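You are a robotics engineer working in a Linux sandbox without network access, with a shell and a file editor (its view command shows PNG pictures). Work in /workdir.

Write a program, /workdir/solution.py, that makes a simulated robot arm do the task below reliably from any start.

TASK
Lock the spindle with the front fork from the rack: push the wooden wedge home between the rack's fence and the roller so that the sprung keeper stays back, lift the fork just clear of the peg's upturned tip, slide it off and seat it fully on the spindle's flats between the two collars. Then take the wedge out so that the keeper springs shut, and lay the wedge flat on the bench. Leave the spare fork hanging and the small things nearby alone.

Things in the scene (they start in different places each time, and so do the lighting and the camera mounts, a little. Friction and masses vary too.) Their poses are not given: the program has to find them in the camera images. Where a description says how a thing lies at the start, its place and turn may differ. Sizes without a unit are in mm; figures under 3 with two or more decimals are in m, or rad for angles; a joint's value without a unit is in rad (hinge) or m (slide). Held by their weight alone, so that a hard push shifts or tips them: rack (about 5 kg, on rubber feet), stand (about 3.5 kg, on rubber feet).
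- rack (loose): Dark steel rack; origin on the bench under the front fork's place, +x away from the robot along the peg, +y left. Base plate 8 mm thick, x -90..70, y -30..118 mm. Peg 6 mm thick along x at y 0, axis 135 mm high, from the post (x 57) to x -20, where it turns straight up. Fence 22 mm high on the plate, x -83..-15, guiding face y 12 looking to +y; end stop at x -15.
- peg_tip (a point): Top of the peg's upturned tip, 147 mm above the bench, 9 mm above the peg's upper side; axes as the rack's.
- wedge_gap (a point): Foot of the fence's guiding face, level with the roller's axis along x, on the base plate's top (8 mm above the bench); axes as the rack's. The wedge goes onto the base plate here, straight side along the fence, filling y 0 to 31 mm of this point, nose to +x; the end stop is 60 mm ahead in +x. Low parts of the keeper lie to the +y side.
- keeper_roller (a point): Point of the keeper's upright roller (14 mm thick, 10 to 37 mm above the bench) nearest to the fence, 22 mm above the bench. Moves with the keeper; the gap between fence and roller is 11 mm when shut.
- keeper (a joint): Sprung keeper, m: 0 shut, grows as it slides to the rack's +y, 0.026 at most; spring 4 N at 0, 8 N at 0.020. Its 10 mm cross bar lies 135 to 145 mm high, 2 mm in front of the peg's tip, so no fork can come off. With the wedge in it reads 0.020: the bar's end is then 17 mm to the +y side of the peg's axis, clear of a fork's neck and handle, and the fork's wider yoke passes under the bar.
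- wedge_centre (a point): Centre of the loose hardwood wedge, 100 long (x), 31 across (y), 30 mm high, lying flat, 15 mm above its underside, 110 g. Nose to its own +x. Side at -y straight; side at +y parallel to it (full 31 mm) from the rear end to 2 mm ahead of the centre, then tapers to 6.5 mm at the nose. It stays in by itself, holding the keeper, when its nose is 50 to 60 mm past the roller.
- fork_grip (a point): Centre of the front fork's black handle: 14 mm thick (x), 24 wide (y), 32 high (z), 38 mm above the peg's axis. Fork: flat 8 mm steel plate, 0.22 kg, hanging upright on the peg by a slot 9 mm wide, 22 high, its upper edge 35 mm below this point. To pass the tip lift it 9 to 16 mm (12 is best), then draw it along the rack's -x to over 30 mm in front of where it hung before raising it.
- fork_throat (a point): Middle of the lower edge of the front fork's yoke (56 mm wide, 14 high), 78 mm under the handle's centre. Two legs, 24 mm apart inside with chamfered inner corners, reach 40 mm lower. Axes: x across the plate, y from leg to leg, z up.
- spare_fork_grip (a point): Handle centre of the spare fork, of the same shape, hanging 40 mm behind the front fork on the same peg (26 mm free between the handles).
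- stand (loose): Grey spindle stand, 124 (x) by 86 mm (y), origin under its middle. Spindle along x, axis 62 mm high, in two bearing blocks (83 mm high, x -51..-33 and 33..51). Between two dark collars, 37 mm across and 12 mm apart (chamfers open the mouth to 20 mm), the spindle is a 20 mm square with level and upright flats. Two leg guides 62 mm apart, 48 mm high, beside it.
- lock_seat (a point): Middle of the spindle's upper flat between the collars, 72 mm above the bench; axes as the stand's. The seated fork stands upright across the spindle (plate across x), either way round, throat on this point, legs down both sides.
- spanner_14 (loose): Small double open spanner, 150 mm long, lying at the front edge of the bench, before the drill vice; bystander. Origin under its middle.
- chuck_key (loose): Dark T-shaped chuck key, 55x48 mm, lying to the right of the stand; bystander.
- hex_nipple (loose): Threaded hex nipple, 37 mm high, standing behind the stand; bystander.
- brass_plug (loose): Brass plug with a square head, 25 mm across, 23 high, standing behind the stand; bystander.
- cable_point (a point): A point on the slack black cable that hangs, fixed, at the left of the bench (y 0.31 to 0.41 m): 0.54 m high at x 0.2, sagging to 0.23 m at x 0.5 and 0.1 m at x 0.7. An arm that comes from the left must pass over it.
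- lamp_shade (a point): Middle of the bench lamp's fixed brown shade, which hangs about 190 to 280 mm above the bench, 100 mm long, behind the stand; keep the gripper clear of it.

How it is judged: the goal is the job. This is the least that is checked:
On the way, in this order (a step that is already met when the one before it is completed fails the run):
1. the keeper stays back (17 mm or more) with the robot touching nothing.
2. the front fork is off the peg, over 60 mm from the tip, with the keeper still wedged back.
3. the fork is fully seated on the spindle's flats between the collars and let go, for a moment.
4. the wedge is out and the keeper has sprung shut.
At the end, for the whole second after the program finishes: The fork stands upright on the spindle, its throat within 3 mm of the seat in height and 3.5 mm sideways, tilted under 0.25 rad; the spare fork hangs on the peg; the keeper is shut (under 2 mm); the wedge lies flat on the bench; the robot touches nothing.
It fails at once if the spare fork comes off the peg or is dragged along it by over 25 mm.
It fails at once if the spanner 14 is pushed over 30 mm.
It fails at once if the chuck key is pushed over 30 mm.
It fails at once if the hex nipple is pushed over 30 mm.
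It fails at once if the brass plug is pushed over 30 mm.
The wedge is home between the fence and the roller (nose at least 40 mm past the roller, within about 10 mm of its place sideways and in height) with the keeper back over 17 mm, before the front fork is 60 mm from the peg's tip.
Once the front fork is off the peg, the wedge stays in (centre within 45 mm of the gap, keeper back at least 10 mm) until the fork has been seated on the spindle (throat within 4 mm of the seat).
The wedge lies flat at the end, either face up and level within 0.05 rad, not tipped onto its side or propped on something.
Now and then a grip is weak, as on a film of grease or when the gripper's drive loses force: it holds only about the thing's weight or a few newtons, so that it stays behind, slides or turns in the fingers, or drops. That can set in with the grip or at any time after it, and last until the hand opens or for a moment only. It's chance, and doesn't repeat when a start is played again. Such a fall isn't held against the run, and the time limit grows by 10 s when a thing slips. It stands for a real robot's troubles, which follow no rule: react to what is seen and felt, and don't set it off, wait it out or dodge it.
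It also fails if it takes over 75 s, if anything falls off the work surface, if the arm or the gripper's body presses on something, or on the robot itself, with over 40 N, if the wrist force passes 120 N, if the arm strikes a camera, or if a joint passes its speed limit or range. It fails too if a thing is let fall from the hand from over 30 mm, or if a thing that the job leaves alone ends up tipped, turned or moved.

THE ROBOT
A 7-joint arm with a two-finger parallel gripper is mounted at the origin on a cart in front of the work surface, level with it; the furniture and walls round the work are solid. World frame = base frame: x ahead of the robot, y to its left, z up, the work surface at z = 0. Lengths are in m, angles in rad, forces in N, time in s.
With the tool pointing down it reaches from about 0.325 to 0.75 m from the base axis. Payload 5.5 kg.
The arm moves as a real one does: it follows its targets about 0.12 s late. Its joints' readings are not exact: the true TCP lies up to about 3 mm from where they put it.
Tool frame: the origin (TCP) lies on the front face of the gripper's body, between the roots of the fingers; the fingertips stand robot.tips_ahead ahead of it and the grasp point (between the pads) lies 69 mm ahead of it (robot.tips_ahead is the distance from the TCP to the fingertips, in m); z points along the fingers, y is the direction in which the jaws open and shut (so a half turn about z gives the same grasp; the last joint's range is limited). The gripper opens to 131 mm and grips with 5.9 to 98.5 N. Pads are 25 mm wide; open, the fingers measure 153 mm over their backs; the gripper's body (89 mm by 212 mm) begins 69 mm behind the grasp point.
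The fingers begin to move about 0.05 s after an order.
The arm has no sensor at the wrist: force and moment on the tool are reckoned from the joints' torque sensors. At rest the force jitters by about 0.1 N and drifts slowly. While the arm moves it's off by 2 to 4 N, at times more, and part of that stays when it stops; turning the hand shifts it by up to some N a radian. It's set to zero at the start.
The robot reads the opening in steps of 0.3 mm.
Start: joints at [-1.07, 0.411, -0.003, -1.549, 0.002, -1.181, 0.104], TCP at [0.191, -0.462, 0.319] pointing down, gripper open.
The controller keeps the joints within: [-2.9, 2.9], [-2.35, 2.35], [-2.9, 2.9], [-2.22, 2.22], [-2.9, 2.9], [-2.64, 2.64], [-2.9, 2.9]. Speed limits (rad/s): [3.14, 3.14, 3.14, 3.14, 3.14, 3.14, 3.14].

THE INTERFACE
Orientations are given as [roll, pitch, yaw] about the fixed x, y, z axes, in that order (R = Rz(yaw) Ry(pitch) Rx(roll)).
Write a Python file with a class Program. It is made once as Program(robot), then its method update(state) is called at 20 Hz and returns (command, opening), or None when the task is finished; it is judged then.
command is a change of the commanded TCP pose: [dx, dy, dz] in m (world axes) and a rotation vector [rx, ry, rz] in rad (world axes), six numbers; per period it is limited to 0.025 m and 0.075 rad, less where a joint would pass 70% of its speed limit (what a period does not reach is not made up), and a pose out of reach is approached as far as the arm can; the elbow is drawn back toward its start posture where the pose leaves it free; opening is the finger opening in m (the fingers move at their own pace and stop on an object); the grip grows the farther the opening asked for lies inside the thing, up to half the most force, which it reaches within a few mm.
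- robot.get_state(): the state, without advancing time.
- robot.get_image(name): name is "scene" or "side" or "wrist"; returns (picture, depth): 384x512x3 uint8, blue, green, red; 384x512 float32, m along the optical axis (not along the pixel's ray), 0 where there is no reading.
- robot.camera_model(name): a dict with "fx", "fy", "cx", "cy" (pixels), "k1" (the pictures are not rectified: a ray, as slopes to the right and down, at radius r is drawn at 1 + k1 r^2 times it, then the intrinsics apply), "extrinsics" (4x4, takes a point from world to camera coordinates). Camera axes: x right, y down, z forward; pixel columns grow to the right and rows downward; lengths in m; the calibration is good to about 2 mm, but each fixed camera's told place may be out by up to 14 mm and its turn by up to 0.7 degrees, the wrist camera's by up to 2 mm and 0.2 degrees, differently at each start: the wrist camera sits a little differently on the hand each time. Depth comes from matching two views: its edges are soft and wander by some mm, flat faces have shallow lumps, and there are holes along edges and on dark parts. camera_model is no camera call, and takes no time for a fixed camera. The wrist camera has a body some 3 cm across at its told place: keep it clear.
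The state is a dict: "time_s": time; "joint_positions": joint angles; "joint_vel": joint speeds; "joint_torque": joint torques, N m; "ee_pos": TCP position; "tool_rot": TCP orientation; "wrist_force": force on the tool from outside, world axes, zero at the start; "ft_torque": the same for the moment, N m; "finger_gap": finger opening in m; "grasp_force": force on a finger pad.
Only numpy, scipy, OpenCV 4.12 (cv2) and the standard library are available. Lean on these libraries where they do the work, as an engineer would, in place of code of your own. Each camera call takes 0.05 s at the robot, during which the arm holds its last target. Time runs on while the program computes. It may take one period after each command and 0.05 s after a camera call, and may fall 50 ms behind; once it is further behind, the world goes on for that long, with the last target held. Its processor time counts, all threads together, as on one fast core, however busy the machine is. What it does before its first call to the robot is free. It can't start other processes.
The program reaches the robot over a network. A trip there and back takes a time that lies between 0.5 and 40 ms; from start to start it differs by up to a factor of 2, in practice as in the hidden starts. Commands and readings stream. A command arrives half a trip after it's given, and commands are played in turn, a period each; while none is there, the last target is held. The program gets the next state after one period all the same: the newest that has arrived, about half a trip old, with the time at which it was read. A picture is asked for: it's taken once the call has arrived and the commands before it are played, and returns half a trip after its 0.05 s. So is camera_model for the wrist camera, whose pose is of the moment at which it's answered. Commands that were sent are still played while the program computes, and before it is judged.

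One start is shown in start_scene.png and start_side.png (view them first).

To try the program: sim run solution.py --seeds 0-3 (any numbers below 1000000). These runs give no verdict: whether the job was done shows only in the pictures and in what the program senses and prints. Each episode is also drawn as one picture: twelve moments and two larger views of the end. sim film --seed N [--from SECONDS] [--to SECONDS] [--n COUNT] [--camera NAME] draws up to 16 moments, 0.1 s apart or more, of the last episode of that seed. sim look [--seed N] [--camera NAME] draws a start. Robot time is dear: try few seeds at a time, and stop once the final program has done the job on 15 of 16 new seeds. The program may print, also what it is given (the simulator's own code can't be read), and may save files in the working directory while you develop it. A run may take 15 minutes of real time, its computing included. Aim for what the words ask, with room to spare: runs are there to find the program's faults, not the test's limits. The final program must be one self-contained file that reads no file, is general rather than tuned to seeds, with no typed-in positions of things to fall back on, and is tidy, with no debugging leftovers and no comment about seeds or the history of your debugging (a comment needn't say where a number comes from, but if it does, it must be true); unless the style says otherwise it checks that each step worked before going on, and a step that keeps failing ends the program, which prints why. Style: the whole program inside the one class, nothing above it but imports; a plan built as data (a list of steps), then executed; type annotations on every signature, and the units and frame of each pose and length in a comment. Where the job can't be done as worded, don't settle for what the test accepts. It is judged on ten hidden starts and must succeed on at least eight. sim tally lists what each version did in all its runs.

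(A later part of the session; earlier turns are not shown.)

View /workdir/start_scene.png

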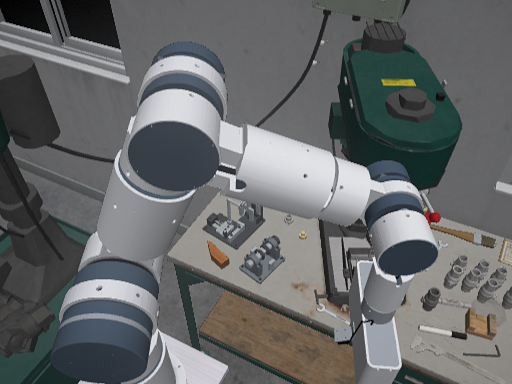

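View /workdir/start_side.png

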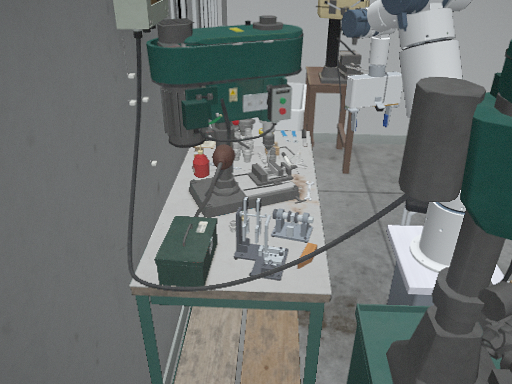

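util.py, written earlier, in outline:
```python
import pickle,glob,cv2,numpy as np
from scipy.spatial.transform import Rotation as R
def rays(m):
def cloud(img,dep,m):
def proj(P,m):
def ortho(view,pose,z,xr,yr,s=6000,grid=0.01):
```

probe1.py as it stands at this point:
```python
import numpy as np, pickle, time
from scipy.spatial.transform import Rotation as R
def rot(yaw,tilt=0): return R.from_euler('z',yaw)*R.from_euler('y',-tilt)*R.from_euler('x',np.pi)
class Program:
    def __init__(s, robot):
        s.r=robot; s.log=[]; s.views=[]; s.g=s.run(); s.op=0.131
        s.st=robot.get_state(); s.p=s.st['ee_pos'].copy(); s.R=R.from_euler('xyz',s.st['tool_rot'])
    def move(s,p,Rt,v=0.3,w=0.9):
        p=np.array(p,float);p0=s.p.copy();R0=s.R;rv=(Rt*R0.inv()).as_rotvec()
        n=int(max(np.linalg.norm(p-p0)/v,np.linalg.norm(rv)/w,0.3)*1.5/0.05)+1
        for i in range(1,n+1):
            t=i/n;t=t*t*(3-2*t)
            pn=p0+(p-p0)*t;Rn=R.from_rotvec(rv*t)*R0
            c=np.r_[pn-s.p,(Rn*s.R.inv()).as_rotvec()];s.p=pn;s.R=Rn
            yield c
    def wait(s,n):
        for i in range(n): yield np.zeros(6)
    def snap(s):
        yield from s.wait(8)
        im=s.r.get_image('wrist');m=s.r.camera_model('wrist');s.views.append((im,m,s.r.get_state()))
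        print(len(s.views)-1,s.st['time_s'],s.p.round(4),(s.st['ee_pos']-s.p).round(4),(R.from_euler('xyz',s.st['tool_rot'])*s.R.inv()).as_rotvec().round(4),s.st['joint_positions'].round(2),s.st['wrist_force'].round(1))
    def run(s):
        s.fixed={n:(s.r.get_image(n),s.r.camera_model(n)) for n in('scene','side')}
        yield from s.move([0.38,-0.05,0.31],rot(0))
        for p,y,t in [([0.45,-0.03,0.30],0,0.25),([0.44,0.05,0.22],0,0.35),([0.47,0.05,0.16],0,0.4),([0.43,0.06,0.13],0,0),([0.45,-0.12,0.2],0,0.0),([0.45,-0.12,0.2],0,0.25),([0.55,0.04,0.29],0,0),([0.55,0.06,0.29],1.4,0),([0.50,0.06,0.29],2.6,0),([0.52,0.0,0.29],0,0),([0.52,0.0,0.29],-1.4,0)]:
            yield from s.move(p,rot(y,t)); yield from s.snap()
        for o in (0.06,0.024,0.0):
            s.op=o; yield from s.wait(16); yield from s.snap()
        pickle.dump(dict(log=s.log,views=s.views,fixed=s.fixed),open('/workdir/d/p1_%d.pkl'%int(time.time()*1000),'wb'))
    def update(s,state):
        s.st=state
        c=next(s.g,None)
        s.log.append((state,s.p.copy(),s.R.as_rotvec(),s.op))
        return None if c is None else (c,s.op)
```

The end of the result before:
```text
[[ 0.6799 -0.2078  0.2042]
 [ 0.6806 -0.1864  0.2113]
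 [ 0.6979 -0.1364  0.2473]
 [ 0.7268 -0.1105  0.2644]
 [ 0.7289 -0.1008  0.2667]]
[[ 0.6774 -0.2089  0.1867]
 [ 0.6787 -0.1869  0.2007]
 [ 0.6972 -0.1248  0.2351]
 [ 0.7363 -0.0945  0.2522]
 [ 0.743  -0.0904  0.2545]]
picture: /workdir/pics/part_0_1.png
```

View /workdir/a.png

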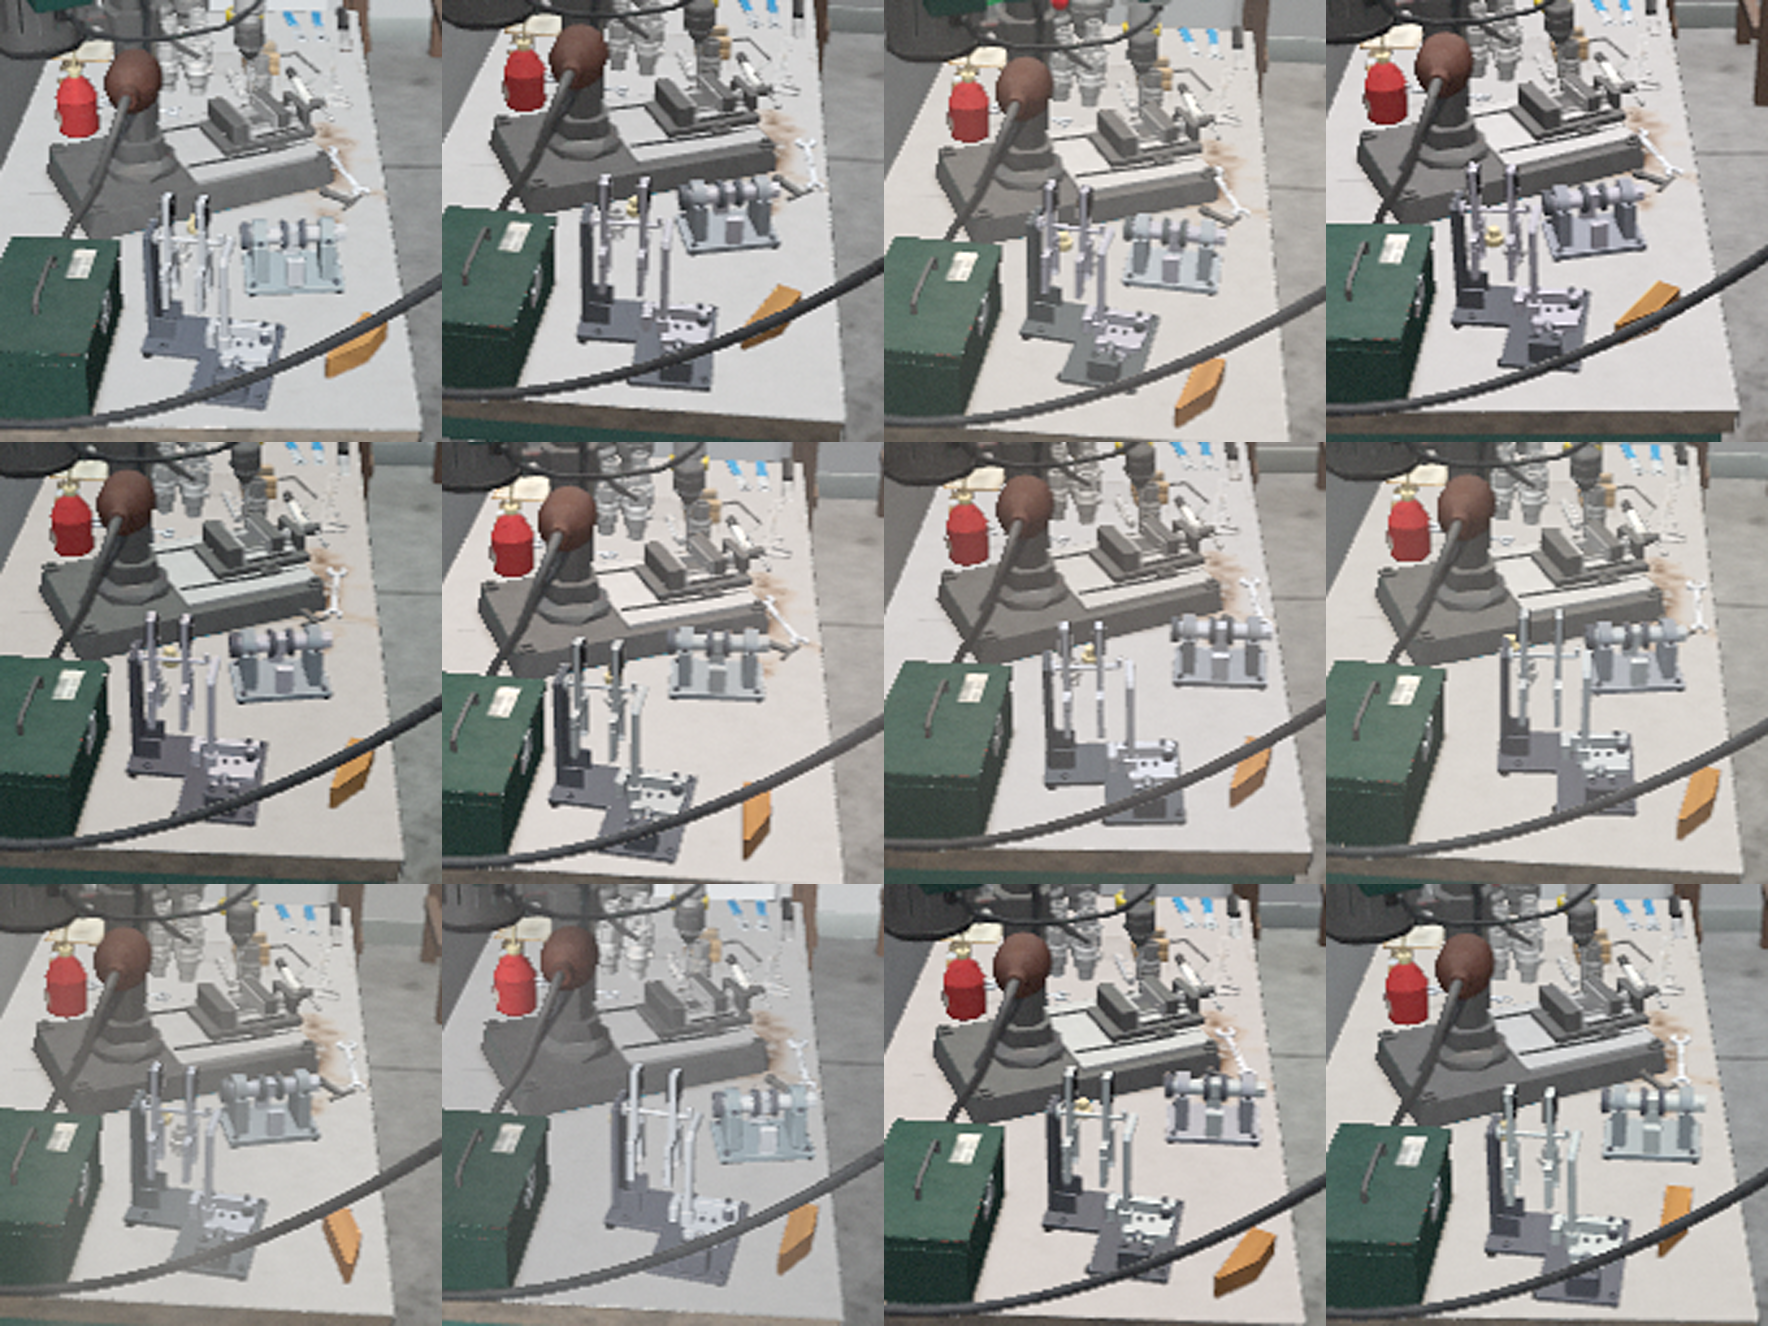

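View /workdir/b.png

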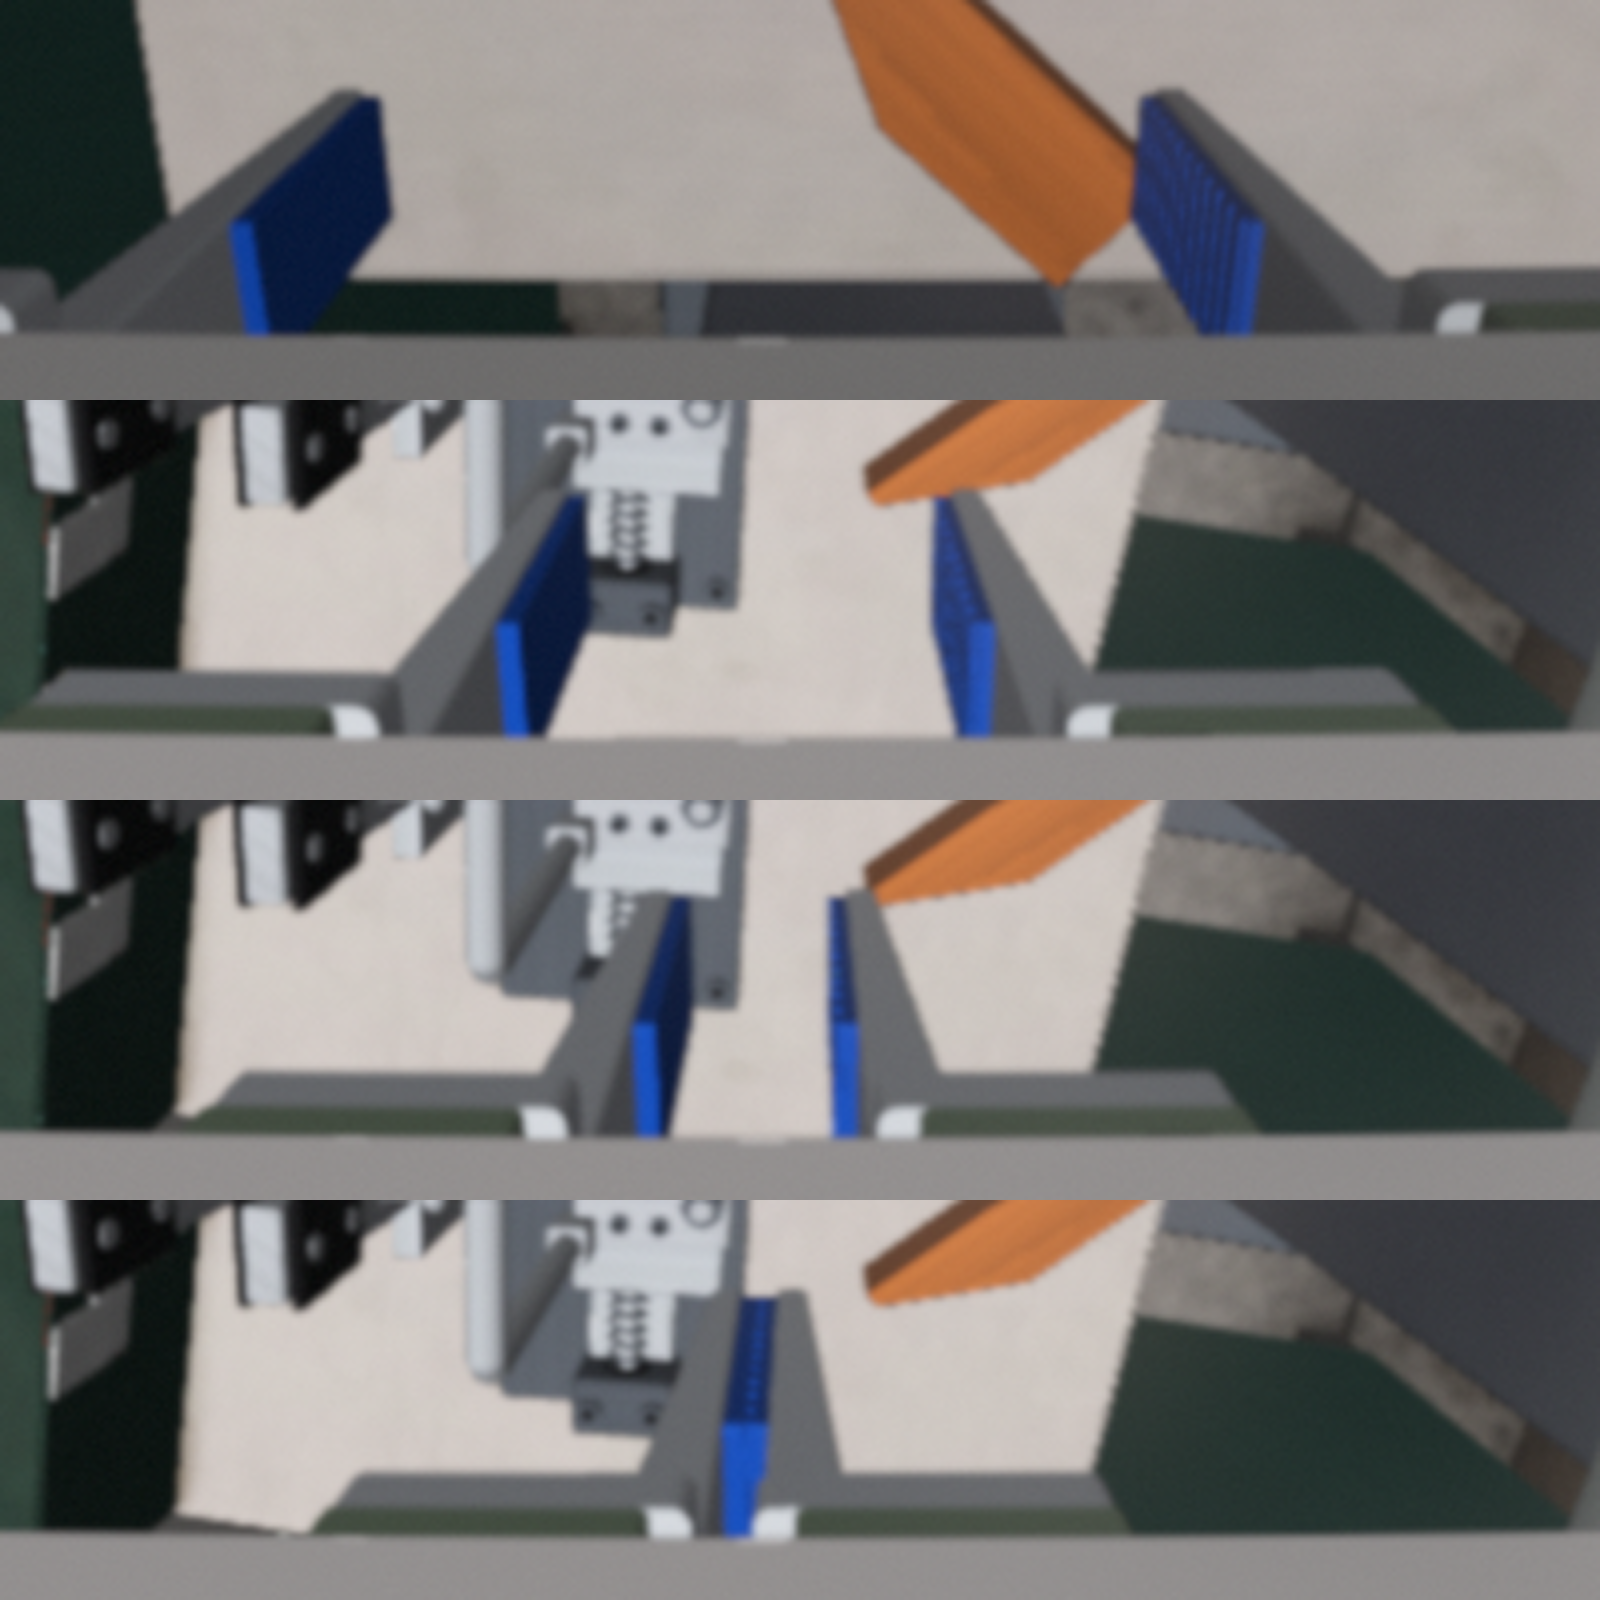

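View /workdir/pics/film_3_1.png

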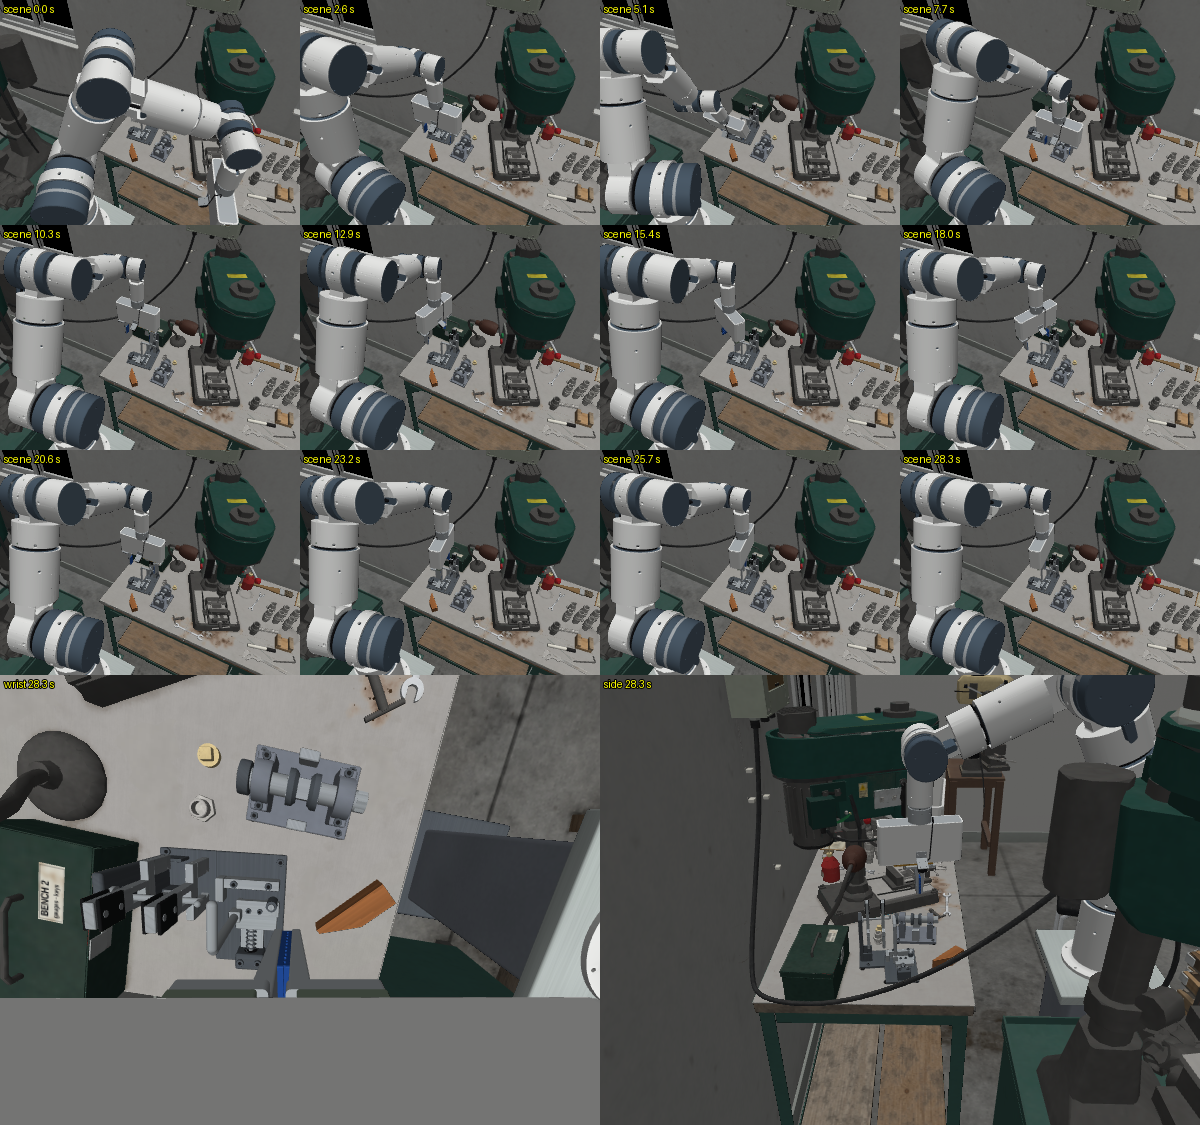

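```bash
cd /workdir; python3 - <<'E'
s=open('probe1.py').read()
a=s.index("        s.fixed=");b=s.index("        pickle.dump")
s=s[:a]+"""        s.fixed=None
        s.p=np.array([0.191,-0.462,0.319]);s.R=rot(-1.177)
        yield from s.move([0.46,0.0,0.30],rot(0),v=0.45,w=1.0); yield from s.snap()
        yield from s.move([0.43,-0.125,0.21],rot(0)); yield from s.snap()
"""+s[b:].replace('p1_','p2_')
s=s.replace("pn=p0+(p-p0)*t;","pn=p0+(p-p0)*t;")
open('probe2.py','w').write(s)
E
sim run probe2.py --seeds 2-11 | grep -v printed; cat > v6.py <<'E'
from util import *
D=[pickle.load(open(f,'rb'))['views'] for f in sorted(glob.glob('d/p2_*'))]
ims=[v[0][0][:290] for V in D for v in V]
cv2.imwrite('a.png',np.vstack([np.hstack(ims[i:i+4]) for i in range(0,20,4)]))
E
python3 v6.py
```

View /workdir/a.png

```text
seed 2: ran (4.81 s)
  peaks (forces smoothed over 0.04 s; joint_speed as a share of its limit): {'wrist_N': 2.08, 'joint_speed': 0.26}
    0 2.2 [0.46 0.   0.3 ] [ 0.0004 -0.001   0.0008] [-0.0029 -0.001  -0.0004] [-0.1   0.27  0.27 -1.8  -0.08 -1.08  0.2 ] [-1.7  0.   0.7]
    1 3.4583 [ 0.43  -0.125  0.21 ] [-0.0013 -0.      0.    ] [ 0.0004  0.0025 -0.0018] [-0.22  0.42  0.07 -1.9  -0.04 -0.83 -0.13] [1.9 0.4 0.7]
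seed 3: ran (4.81 s)
  peaks (forces smoothed over 0.04 s; joint_speed as a share of its limit): {'wrist_N': 2.08, 'joint_speed': 0.26}
    0 2.2 [0.46 0.   0.3 ] [ 0.0004 -0.001   0.0007] [-0.0028 -0.0009 -0.0004] [-0.1   0.27  0.27 -1.8  -0.08 -1.08  0.2 ] [-3.  -0.5 -2.7]
    1 3.4583 [ 0.43  -0.125  0.21 ] [-0.0013  0.     -0.    ] [ 0.0005  0.0026 -0.0017] [-0.22  0.42  0.07 -1.9  -0.04 -0.83 -0.13] [-1.4 -1.2 -0.9]
seed 4: ran (4.83 s)
  peaks (forces smoothed over 0.04 s; joint_speed as a share of its limit): {'wrist_N': 2.09, 'joint_speed': 0.26}
    0 2.2 [0.46 0.   0.3 ] [ 0.0004 -0.0011  0.0008] [-0.003  -0.0009 -0.0003] [-0.1   0.27  0.27 -1.8  -0.08 -1.08  0.2 ] [2.5 0.8 0.8]
    1 3.4667 [ 0.43  -0.125  0.21 ] [-0.0012 -0.      0.0001] [ 0.0003  0.0023 -0.0018] [-0.22  0.42  0.07 -1.9  -0.04 -0.83 -0.13] [6.8 0.4 1.7]
seed 5: ran (4.81 s)
  peaks (forces smoothed over 0.04 s; joint_speed as a share of its limit): {'wrist_N': 2.08, 'joint_speed': 0.26}
    0 2.2 [0.46 0.   0.3 ] [ 0.0004 -0.001   0.0008] [-0.0028 -0.0009 -0.0003] [-0.1   0.27  0.27 -1.8  -0.08 -1.08  0.2 ] [-2.  -1.5 -1. ]
    1 3.4583 [ 0.43  -0.125  0.21 ] [-0.0013  0.      0.    ] [ 0.0004  0.0026 -0.0017] [-0.22  0.42  0.07 -1.9  -0.04 -0.83 -0.13] [-0.2 -2.8 -0.8]
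seed 6: ran (4.82 s)
  peaks (forces smoothed over 0.04 s; joint_speed as a share of its limit): {'wrist_N': 2.08, 'joint_speed': 0.26}
    0 2.2 [0.46 0.   0.3 ] [ 0.0004 -0.001   0.0008] [-0.0028 -0.001  -0.0004] [-0.1   0.27  0.27 -1.8  -0.08 -1.08  0.2 ] [-6.1  0.5  0.3]
    1 3.4583 [ 0.43  -0.125  0.21 ] [-0.0013  0.      0.    ] [ 0.0004  0.0025 -0.0016] [-0.22  0.42  0.07 -1.9  -0.04 -0.83 -0.13] [-2.9 -1.1  0.7]
seed 7: ran (4.81 s)
  peaks (forces smoothed over 0.04 s; joint_speed as a share of its limit): {'wrist_N': 2.08, 'joint_speed': 0.26}
    0 2.2 [0.46 0.   0.3 ] [ 0.0004 -0.001   0.0007] [-0.0029 -0.0009 -0.0004] [-0.1   0.27  0.27 -1.8  -0.08 -1.08  0.2 ] [-3.3  1.6 -0.3]
    1 3.4583 [ 0.43  -0.125  0.21 ] [-0.0013 -0.      0.    ] [ 0.0004  0.0025 -0.0018] [-0.22  0.42  0.07 -1.9  -0.04 -0.83 -0.13] [-1.3  0.7  0.4]
seed 8: ran (4.82 s)
  peaks (forces smoothed over 0.04 s; joint_speed as a share of its limit): {'wrist_N': 2.08, 'joint_speed': 0.26}
    0 2.2 [0.46 0.   0.3 ] [ 0.0004 -0.001   0.0008] [-0.0028 -0.001  -0.0004] [-0.1   0.27  0.27 -1.8  -0.08 -1.08  0.2 ] [ 5.   2.  -0.1]
    1 3.4583 [ 0.43  -0.125  0.21 ] [-0.0013 -0.      0.    ] [ 0.0004  0.0026 -0.0017] [-0.22  0.42  0.07 -1.9  -0.04 -0.83 -0.13] [5.2 2.4 0.5]
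seed 9: ran (4.83 s)
  peaks (forces smoothed over 0.04 s; joint_speed as a share of its limit): {'wrist_N': 2.09, 'joint_speed': 0.26}
    0 2.2 [0.46 0.   0.3 ] [ 0.0004 -0.0011  0.0008] [-0.003  -0.001  -0.0003] [-0.1   0.27  0.27 -1.8  -0.08 -1.08  0.2 ] [-0.6  0.9 -1.6]
    1 3.4667 [ 0.43  -0.125  0.21 ] [-0.0012 -0.0001  0.0001] [ 0.0004  0.0024 -0.0018] [-0.22  0.42  0.07 -1.9  -0.04 -0.83 -0.13] [-0.   1.5 -2.5]
seed 10: ran (4.82 s)
  peaks (forces smoothed over 0.04 s; joint_speed as a share of its limit): {'wrist_N': 2.08, 'joint_speed': 0.26}
    0 2.2 [0.46 0.   0.3 ] [ 0.0004 -0.001   0.0008] [-0.0028 -0.0009 -0.0004] [-0.1   0.27  0.27 -1.8  -0.08 -1.08  0.2 ] [-1.1 -2.1  0.3]
    1 3.4583 [ 0.43  -0.125  0.21 ] [-0.0013 -0.      0.0001] [ 0.0004  0.0025 -0.0018] [-0.22  0.42  0.07 -1.9  -0.04 -0.83 -0.13] [ 0.7 -1.   0.8]
seed 11: ran (4.82 s)
  peaks (forces smoothed over 0.04 s; joint_speed as a share of its limit): {'wrist_N': 2.08, 'joint_speed': 0.26}
    0 2.2 [0.46 0.   0.3 ] [ 0.0004 -0.001   0.0008] [-0.0028 -0.0009 -0.0004] [-0.1   0.27  0.27 -1.8  -0.08 -1.08  0.2 ] [2.3 1.1 2.2]
    1 3.4583 [ 0.43  -0.125  0.21 ] [-0.0013 -0.      0.    ] [ 0.0004  0.0025 -0.0017] [-0.22  0.42  0.07 -1.9  -0.04 -0.83 -0.13] [3.8 1.2 1.4]
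seed 2 drawn, picture: /workdir/pics/film_13_2.png
seed 3 drawn, picture: /workdir/pics/film_13_3.png
seed 4 drawn, picture: /workdir/pics/film_13_4.png
seed 5 drawn, picture: /workdir/pics/film_13_5.png
seed 6 drawn, picture: /workdir/pics/film_13_6.png
seed 7 drawn, picture: /workdir/pics/film_13_7.png
seed 8 drawn, picture: /workdir/pics/film_13_8.png
seed 9 drawn, picture: /workdir/pics/film_13_9.png
seed 10 drawn, picture: /workdir/pics/film_13_10.png
seed 11 drawn, picture: /workdir/pics/film_13_11.png
10 run
```

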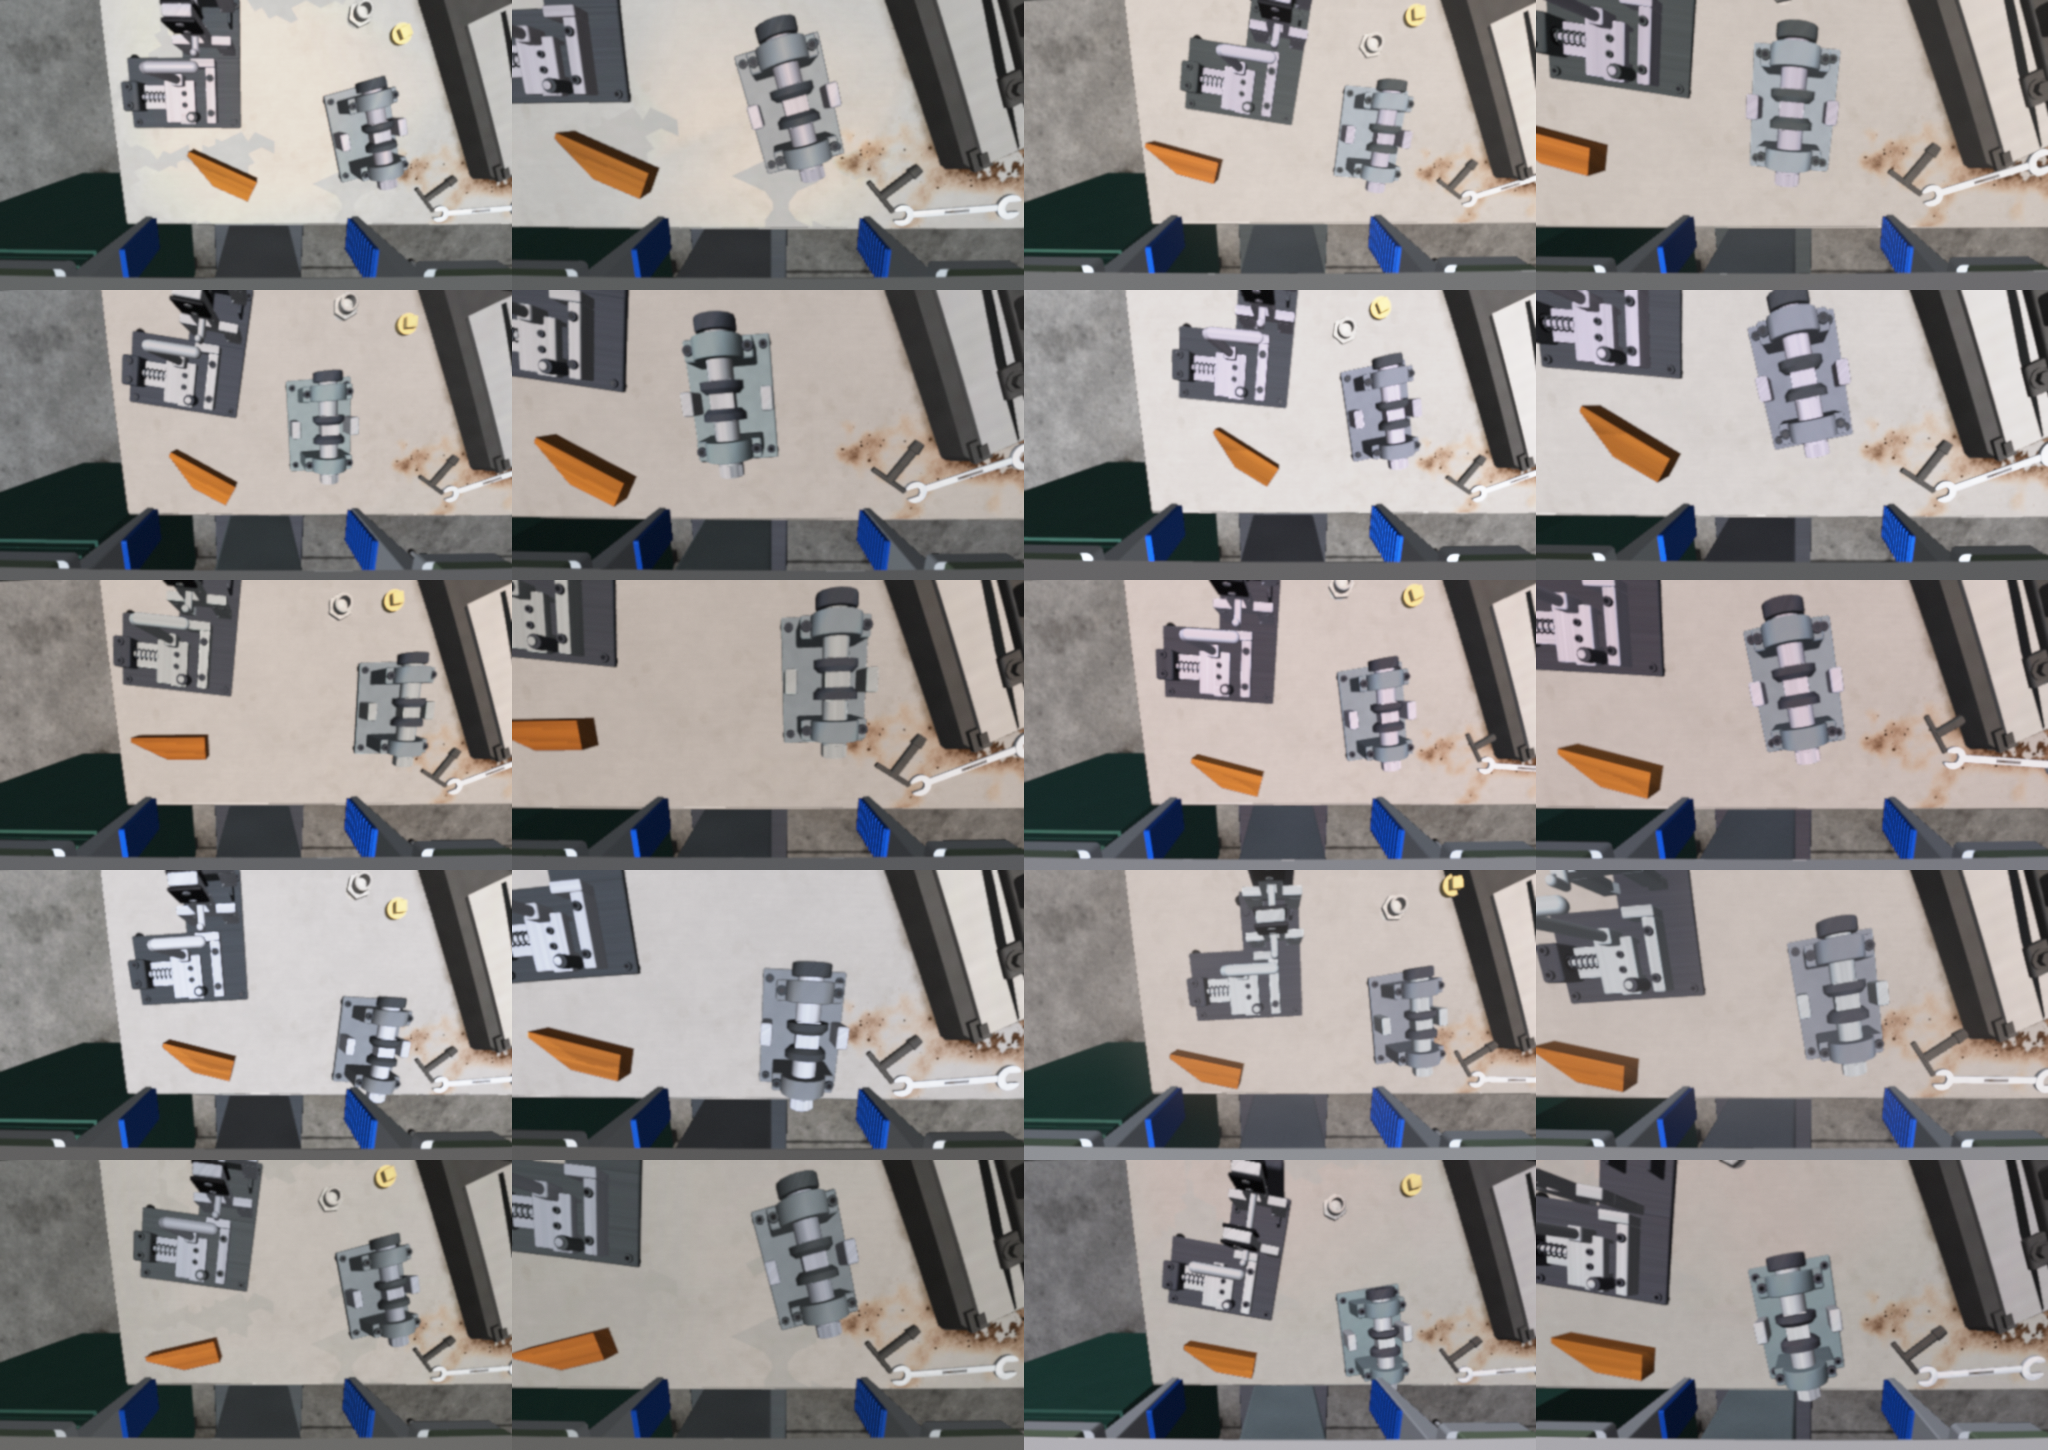

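```bash
cd /workdir; cat > v7.py <<'E'
from util import *
V=pickle.load(open(sorted(glob.glob('d/p1_*'))[0],'rb'))['views']
v=V[4]
a=onplane(v,(120+290/3.5,(997-805)/3.5),0.011);b=onplane(v,(120+593/3.5,(1008-805)/3.5),0.011);c=onplane(v,(120+297/3.5,(1425-805)/3.5),0.011);e=onplane(v,(120+575/3.5,(1435-805)/3.5),0.011)
o=(a+b+c+e)/4;d=a+b-c-e;pose=(o[0],o[1],np.arctan2(d[1],d[0]));print(pose,np.linalg.norm(a-b),np.linalg.norm(a-c))
cv2.imwrite('a.png',np.hstack([ortho(v,pose,z+.001,(-.08,.08),(-.05,.05),6000) for z in (.010,.048,.072)]))
P=cloud(*v[0],v[1]).reshape(-1,3);cs,sn=np.cos(pose[2]),np.sin(pose[2]);L=(P[:,:2]-o[:2])@np.array([[cs,-sn],[sn,cs]])*1000
for y in (0,15,25,36):
  print(y,[(x,int(round(np.median(P[(abs(L[:,0]-x)<1.5)&(abs(L[:,1]-y)<2),2])*1000-1))) for x in range(-70,75,4) if ((abs(L[:,0]-x)<1.5)&(abs(L[:,1]-y)<2)).any()])
# pads in tool frame
D=[pickle.load(open(f,'rb'))['views'][1] for f in sorted(glob.glob('d/p2_*'))]+[V[3]]
for (im,dep),m,s in D:
    T=np.eye(4);T[:3,:3]=R.from_euler('xyz',s['tool_rot']).as_matrix();T[:3,3]=s['ee_pos']
    P=(cloud(im,dep,m)-T[:3,3])@T[:3,:3];f=im.astype(int)
    k=(f[...,0]-f[...,2]>25)&(f[...,0]>1.6*f[...,2])&(dep>0)&(dep<0.22)
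    k=cv2.erode(k.astype(np.uint8),np.ones((5,5)))>0
    body=P[300:370,100:400];
    print([np.round(np.percentile(P[k&(P[...,1]*sg>0)],[2,50,98],axis=0).T.ravel()*1000,1) for sg in(1,-1)], np.median(body[...,0]).round(4))
(im,dep),m,s=V[3]
T=np.eye(4);T[:3,:3]=R.from_euler('xyz',s['tool_rot']).as_matrix();T[:3,3]=s['ee_pos']
m=dict(m);m['extrinsics']=m['extrinsics']@T;E=np.linalg.inv(m['extrinsics'])
def ony(u,v,y):
    x=(u-m['cx'])/m['fx'];w=(v-m['cy'])/m['fy'];a,b=x,w
    for _ in range(6): q=1+m['k1']*(a*a+b*b);a=x/q;b=w/q
    d=E[:3,:3]@[a,b,1];return (E[:3,3]+d*(y-E[1,3])/d[1])*1000
for u,v,y in [(380,97,-1),(392,215,-1),(250,222,-1),(1143,97,1),(1132,215,1),(1243,222,1)]: print(ony(60+(u+.5)/4-.5,195+(v+.5)/4-.5,y*.0655))
E
python3 v7.py
```

View /workdir/a.png

```text
(np.float64(0.5269190086747171), np.float64(-0.1134568019295191), np.float64(-0.027086935411434403)) 0.08518095834277935 0.12296601463109055
0 [(-66, 68), (-62, 73), (-58, 74), (-54, 75), (-50, 250), (-46, 83), (-42, 83), (-38, 83), (-34, 81), (-30, 73), (-26, 73), (-22, 73), (-18, 74), (-14, 80), (-10, 80), (-6, 75), (-2, 72), (2, 72), (6, 74), (10, 80), (14, 80), (18, 74), (22, 73), (26, 73), (30, 74), (34, 83), (38, 83), (42, 83), (46, 83), (50, 82), (54, 77), (58, 79), (62, 79), (66, 76), (70, 62)]
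15 [(-70, 28), (-62, 38), (-58, 47), (-54, 217), (-50, 250), (-46, 78), (-42, 77), (-38, 76), (-34, 73), (-30, 49), (-26, 38), (-22, 42), (-18, 49), (-14, 70), (-10, 72), (-6, 59), (2, 22), (6, 45), (10, 70), (14, 72), (18, 49), (22, 36), (26, 44), (30, 37), (34, 74), (38, 77), (42, 77), (46, 76), (50, 75), (54, 68), (58, 69), (62, 67), (66, 64), (70, 53), (74, 46)]
25 [(-70, 2), (-66, 8), (-62, 207), (-58, 213), (-54, 47), (-50, 250), (-46, 66), (-42, 66), (-38, 64), (-34, 59), (-30, 13), (-26, 10), (-22, 15), (-18, 34), (-14, 21), (-10, 12), (-6, 11), (-2, 10), (2, 10), (6, 10), (10, 15), (14, 14), (18, 13), (22, 11), (26, 10), (30, 11), (34, 58), (38, 67), (42, 67), (46, 64), (50, 60), (54, 40), (62, 14), (66, 8), (70, 11), (74, 4)]
36 [(-70, 0), (-66, 3), (-62, 13), (-58, 118), (-54, 218), (-50, 250), (-46, 26), (-42, 22), (-38, 13), (-34, 10), (-30, 11), (-26, 11), (-22, 10), (-18, 11), (-14, 13), (-10, 33), (-6, 48), (-2, 49), (2, 48), (6, 48), (10, 47), (14, 14), (18, 10), (22, 11), (26, 11), (30, 11), (34, 10), (38, 27), (42, 22), (46, 25), (50, 29), (54, 29), (58, 22), (62, 16), (66, 1), (70, 0), (74, 1)]
[array([-6.2,  4.5, 11.9, 66. , 67.1, 68.6, 31.1, 46. , 70. ]), array([ -6.8,   3.2,  11.9, -66. , -64.3, -63.2,  30.5,  46. ,  70.6])] 0.0284
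[array([-5.5,  5.1, 12.5, 65.6, 66.3, 68.2, 32.4, 47.1, 70.8]), array([ -6.1,   5.1,  12.5, -65.7, -63.9, -63. ,  32.2,  47.7,  72.5])] 0.0289
[array([-7.7,  2.2, 10.4, 65.9, 66.8, 68.5, 31.6, 46.8, 70.2]), array([ -7.7,   2.3,  11. , -65.7, -63.8, -62.6,  31.4,  44.3,  71.9])] 0.0269
[array([-4.3,  5.5, 13.9, 66.1, 66.9, 68.7, 31.9, 48. , 70.5]), array([ -4. ,   5.1,  13.8, -65.2, -63.5, -62.5,  31.5,  48.7,  72.4])] 0.0299
[array([-5.9,  4.2, 11.8, 65.5, 66.3, 68.2, 31. , 44.9, 70.5]), array([ -6.5,   2.7,  11.6, -66.8, -64.7, -63.8,  30.9,  47.1,  71.2])] 0.0283
[array([-6.7,  4.2, 12. , 66.3, 67.4, 69.2, 30.4, 45.4, 68.7]), array([ -6.5,   3. ,  11.9, -65.4, -63.6, -62.7,  29.9,  46.7,  70.5])] 0.0282
[array([-6.7,  3.2, 11.3, 65.2, 66.1, 67.7, 31.2, 48.6, 70.3]), array([ -7.1,   3.3,  11.4, -66.6, -64.7, -63.7,  30.9,  44.4,  71.6])] 0.0278
[array([-6.1,  4.1, 12. , 66.6, 67.3, 69.3, 30.7, 45.9, 70.3]), array([ -6. ,   2.9,  12.2, -65. , -62.9, -61.9,  30.3,  39.8,  66.9])] 0.0283
[array([-7.5,  1.9, 10.7, 64.6, 65.5, 67.1, 32.9, 48.2, 72.3]), array([ -8.1,   2.6,  10.9, -67.2, -65.6, -64.7,  32.4,  48.7,  73.1])] 0.0271
[array([-8.3,  1.7, 10.3, 66.4, 67.3, 68.8, 32.2, 46.4, 71.3]), array([ -7.9,   1.6,  10.7, -64.9, -63.6, -62.8,  32.3,  48.7,  72. ])] 0.0267
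[array([-6.8,  2. , 11. , 64.6, 65.3, 66.8, 31. , 47.1, 70.8]), array([ -7. ,   3.2,  11.2, -67.1, -65.7, -64.8,  30.7,  46.7,  72.2])] 0.0276
[ 10.9472 -65.5     78.5792]
[-11.1781 -65.5     78.0599]
[ 11.6508 -65.5     31.3924]
[11.202  65.5    78.0471]
[-11.2347  65.5     78.3624]
[11.443  65.5    32.0465]
```

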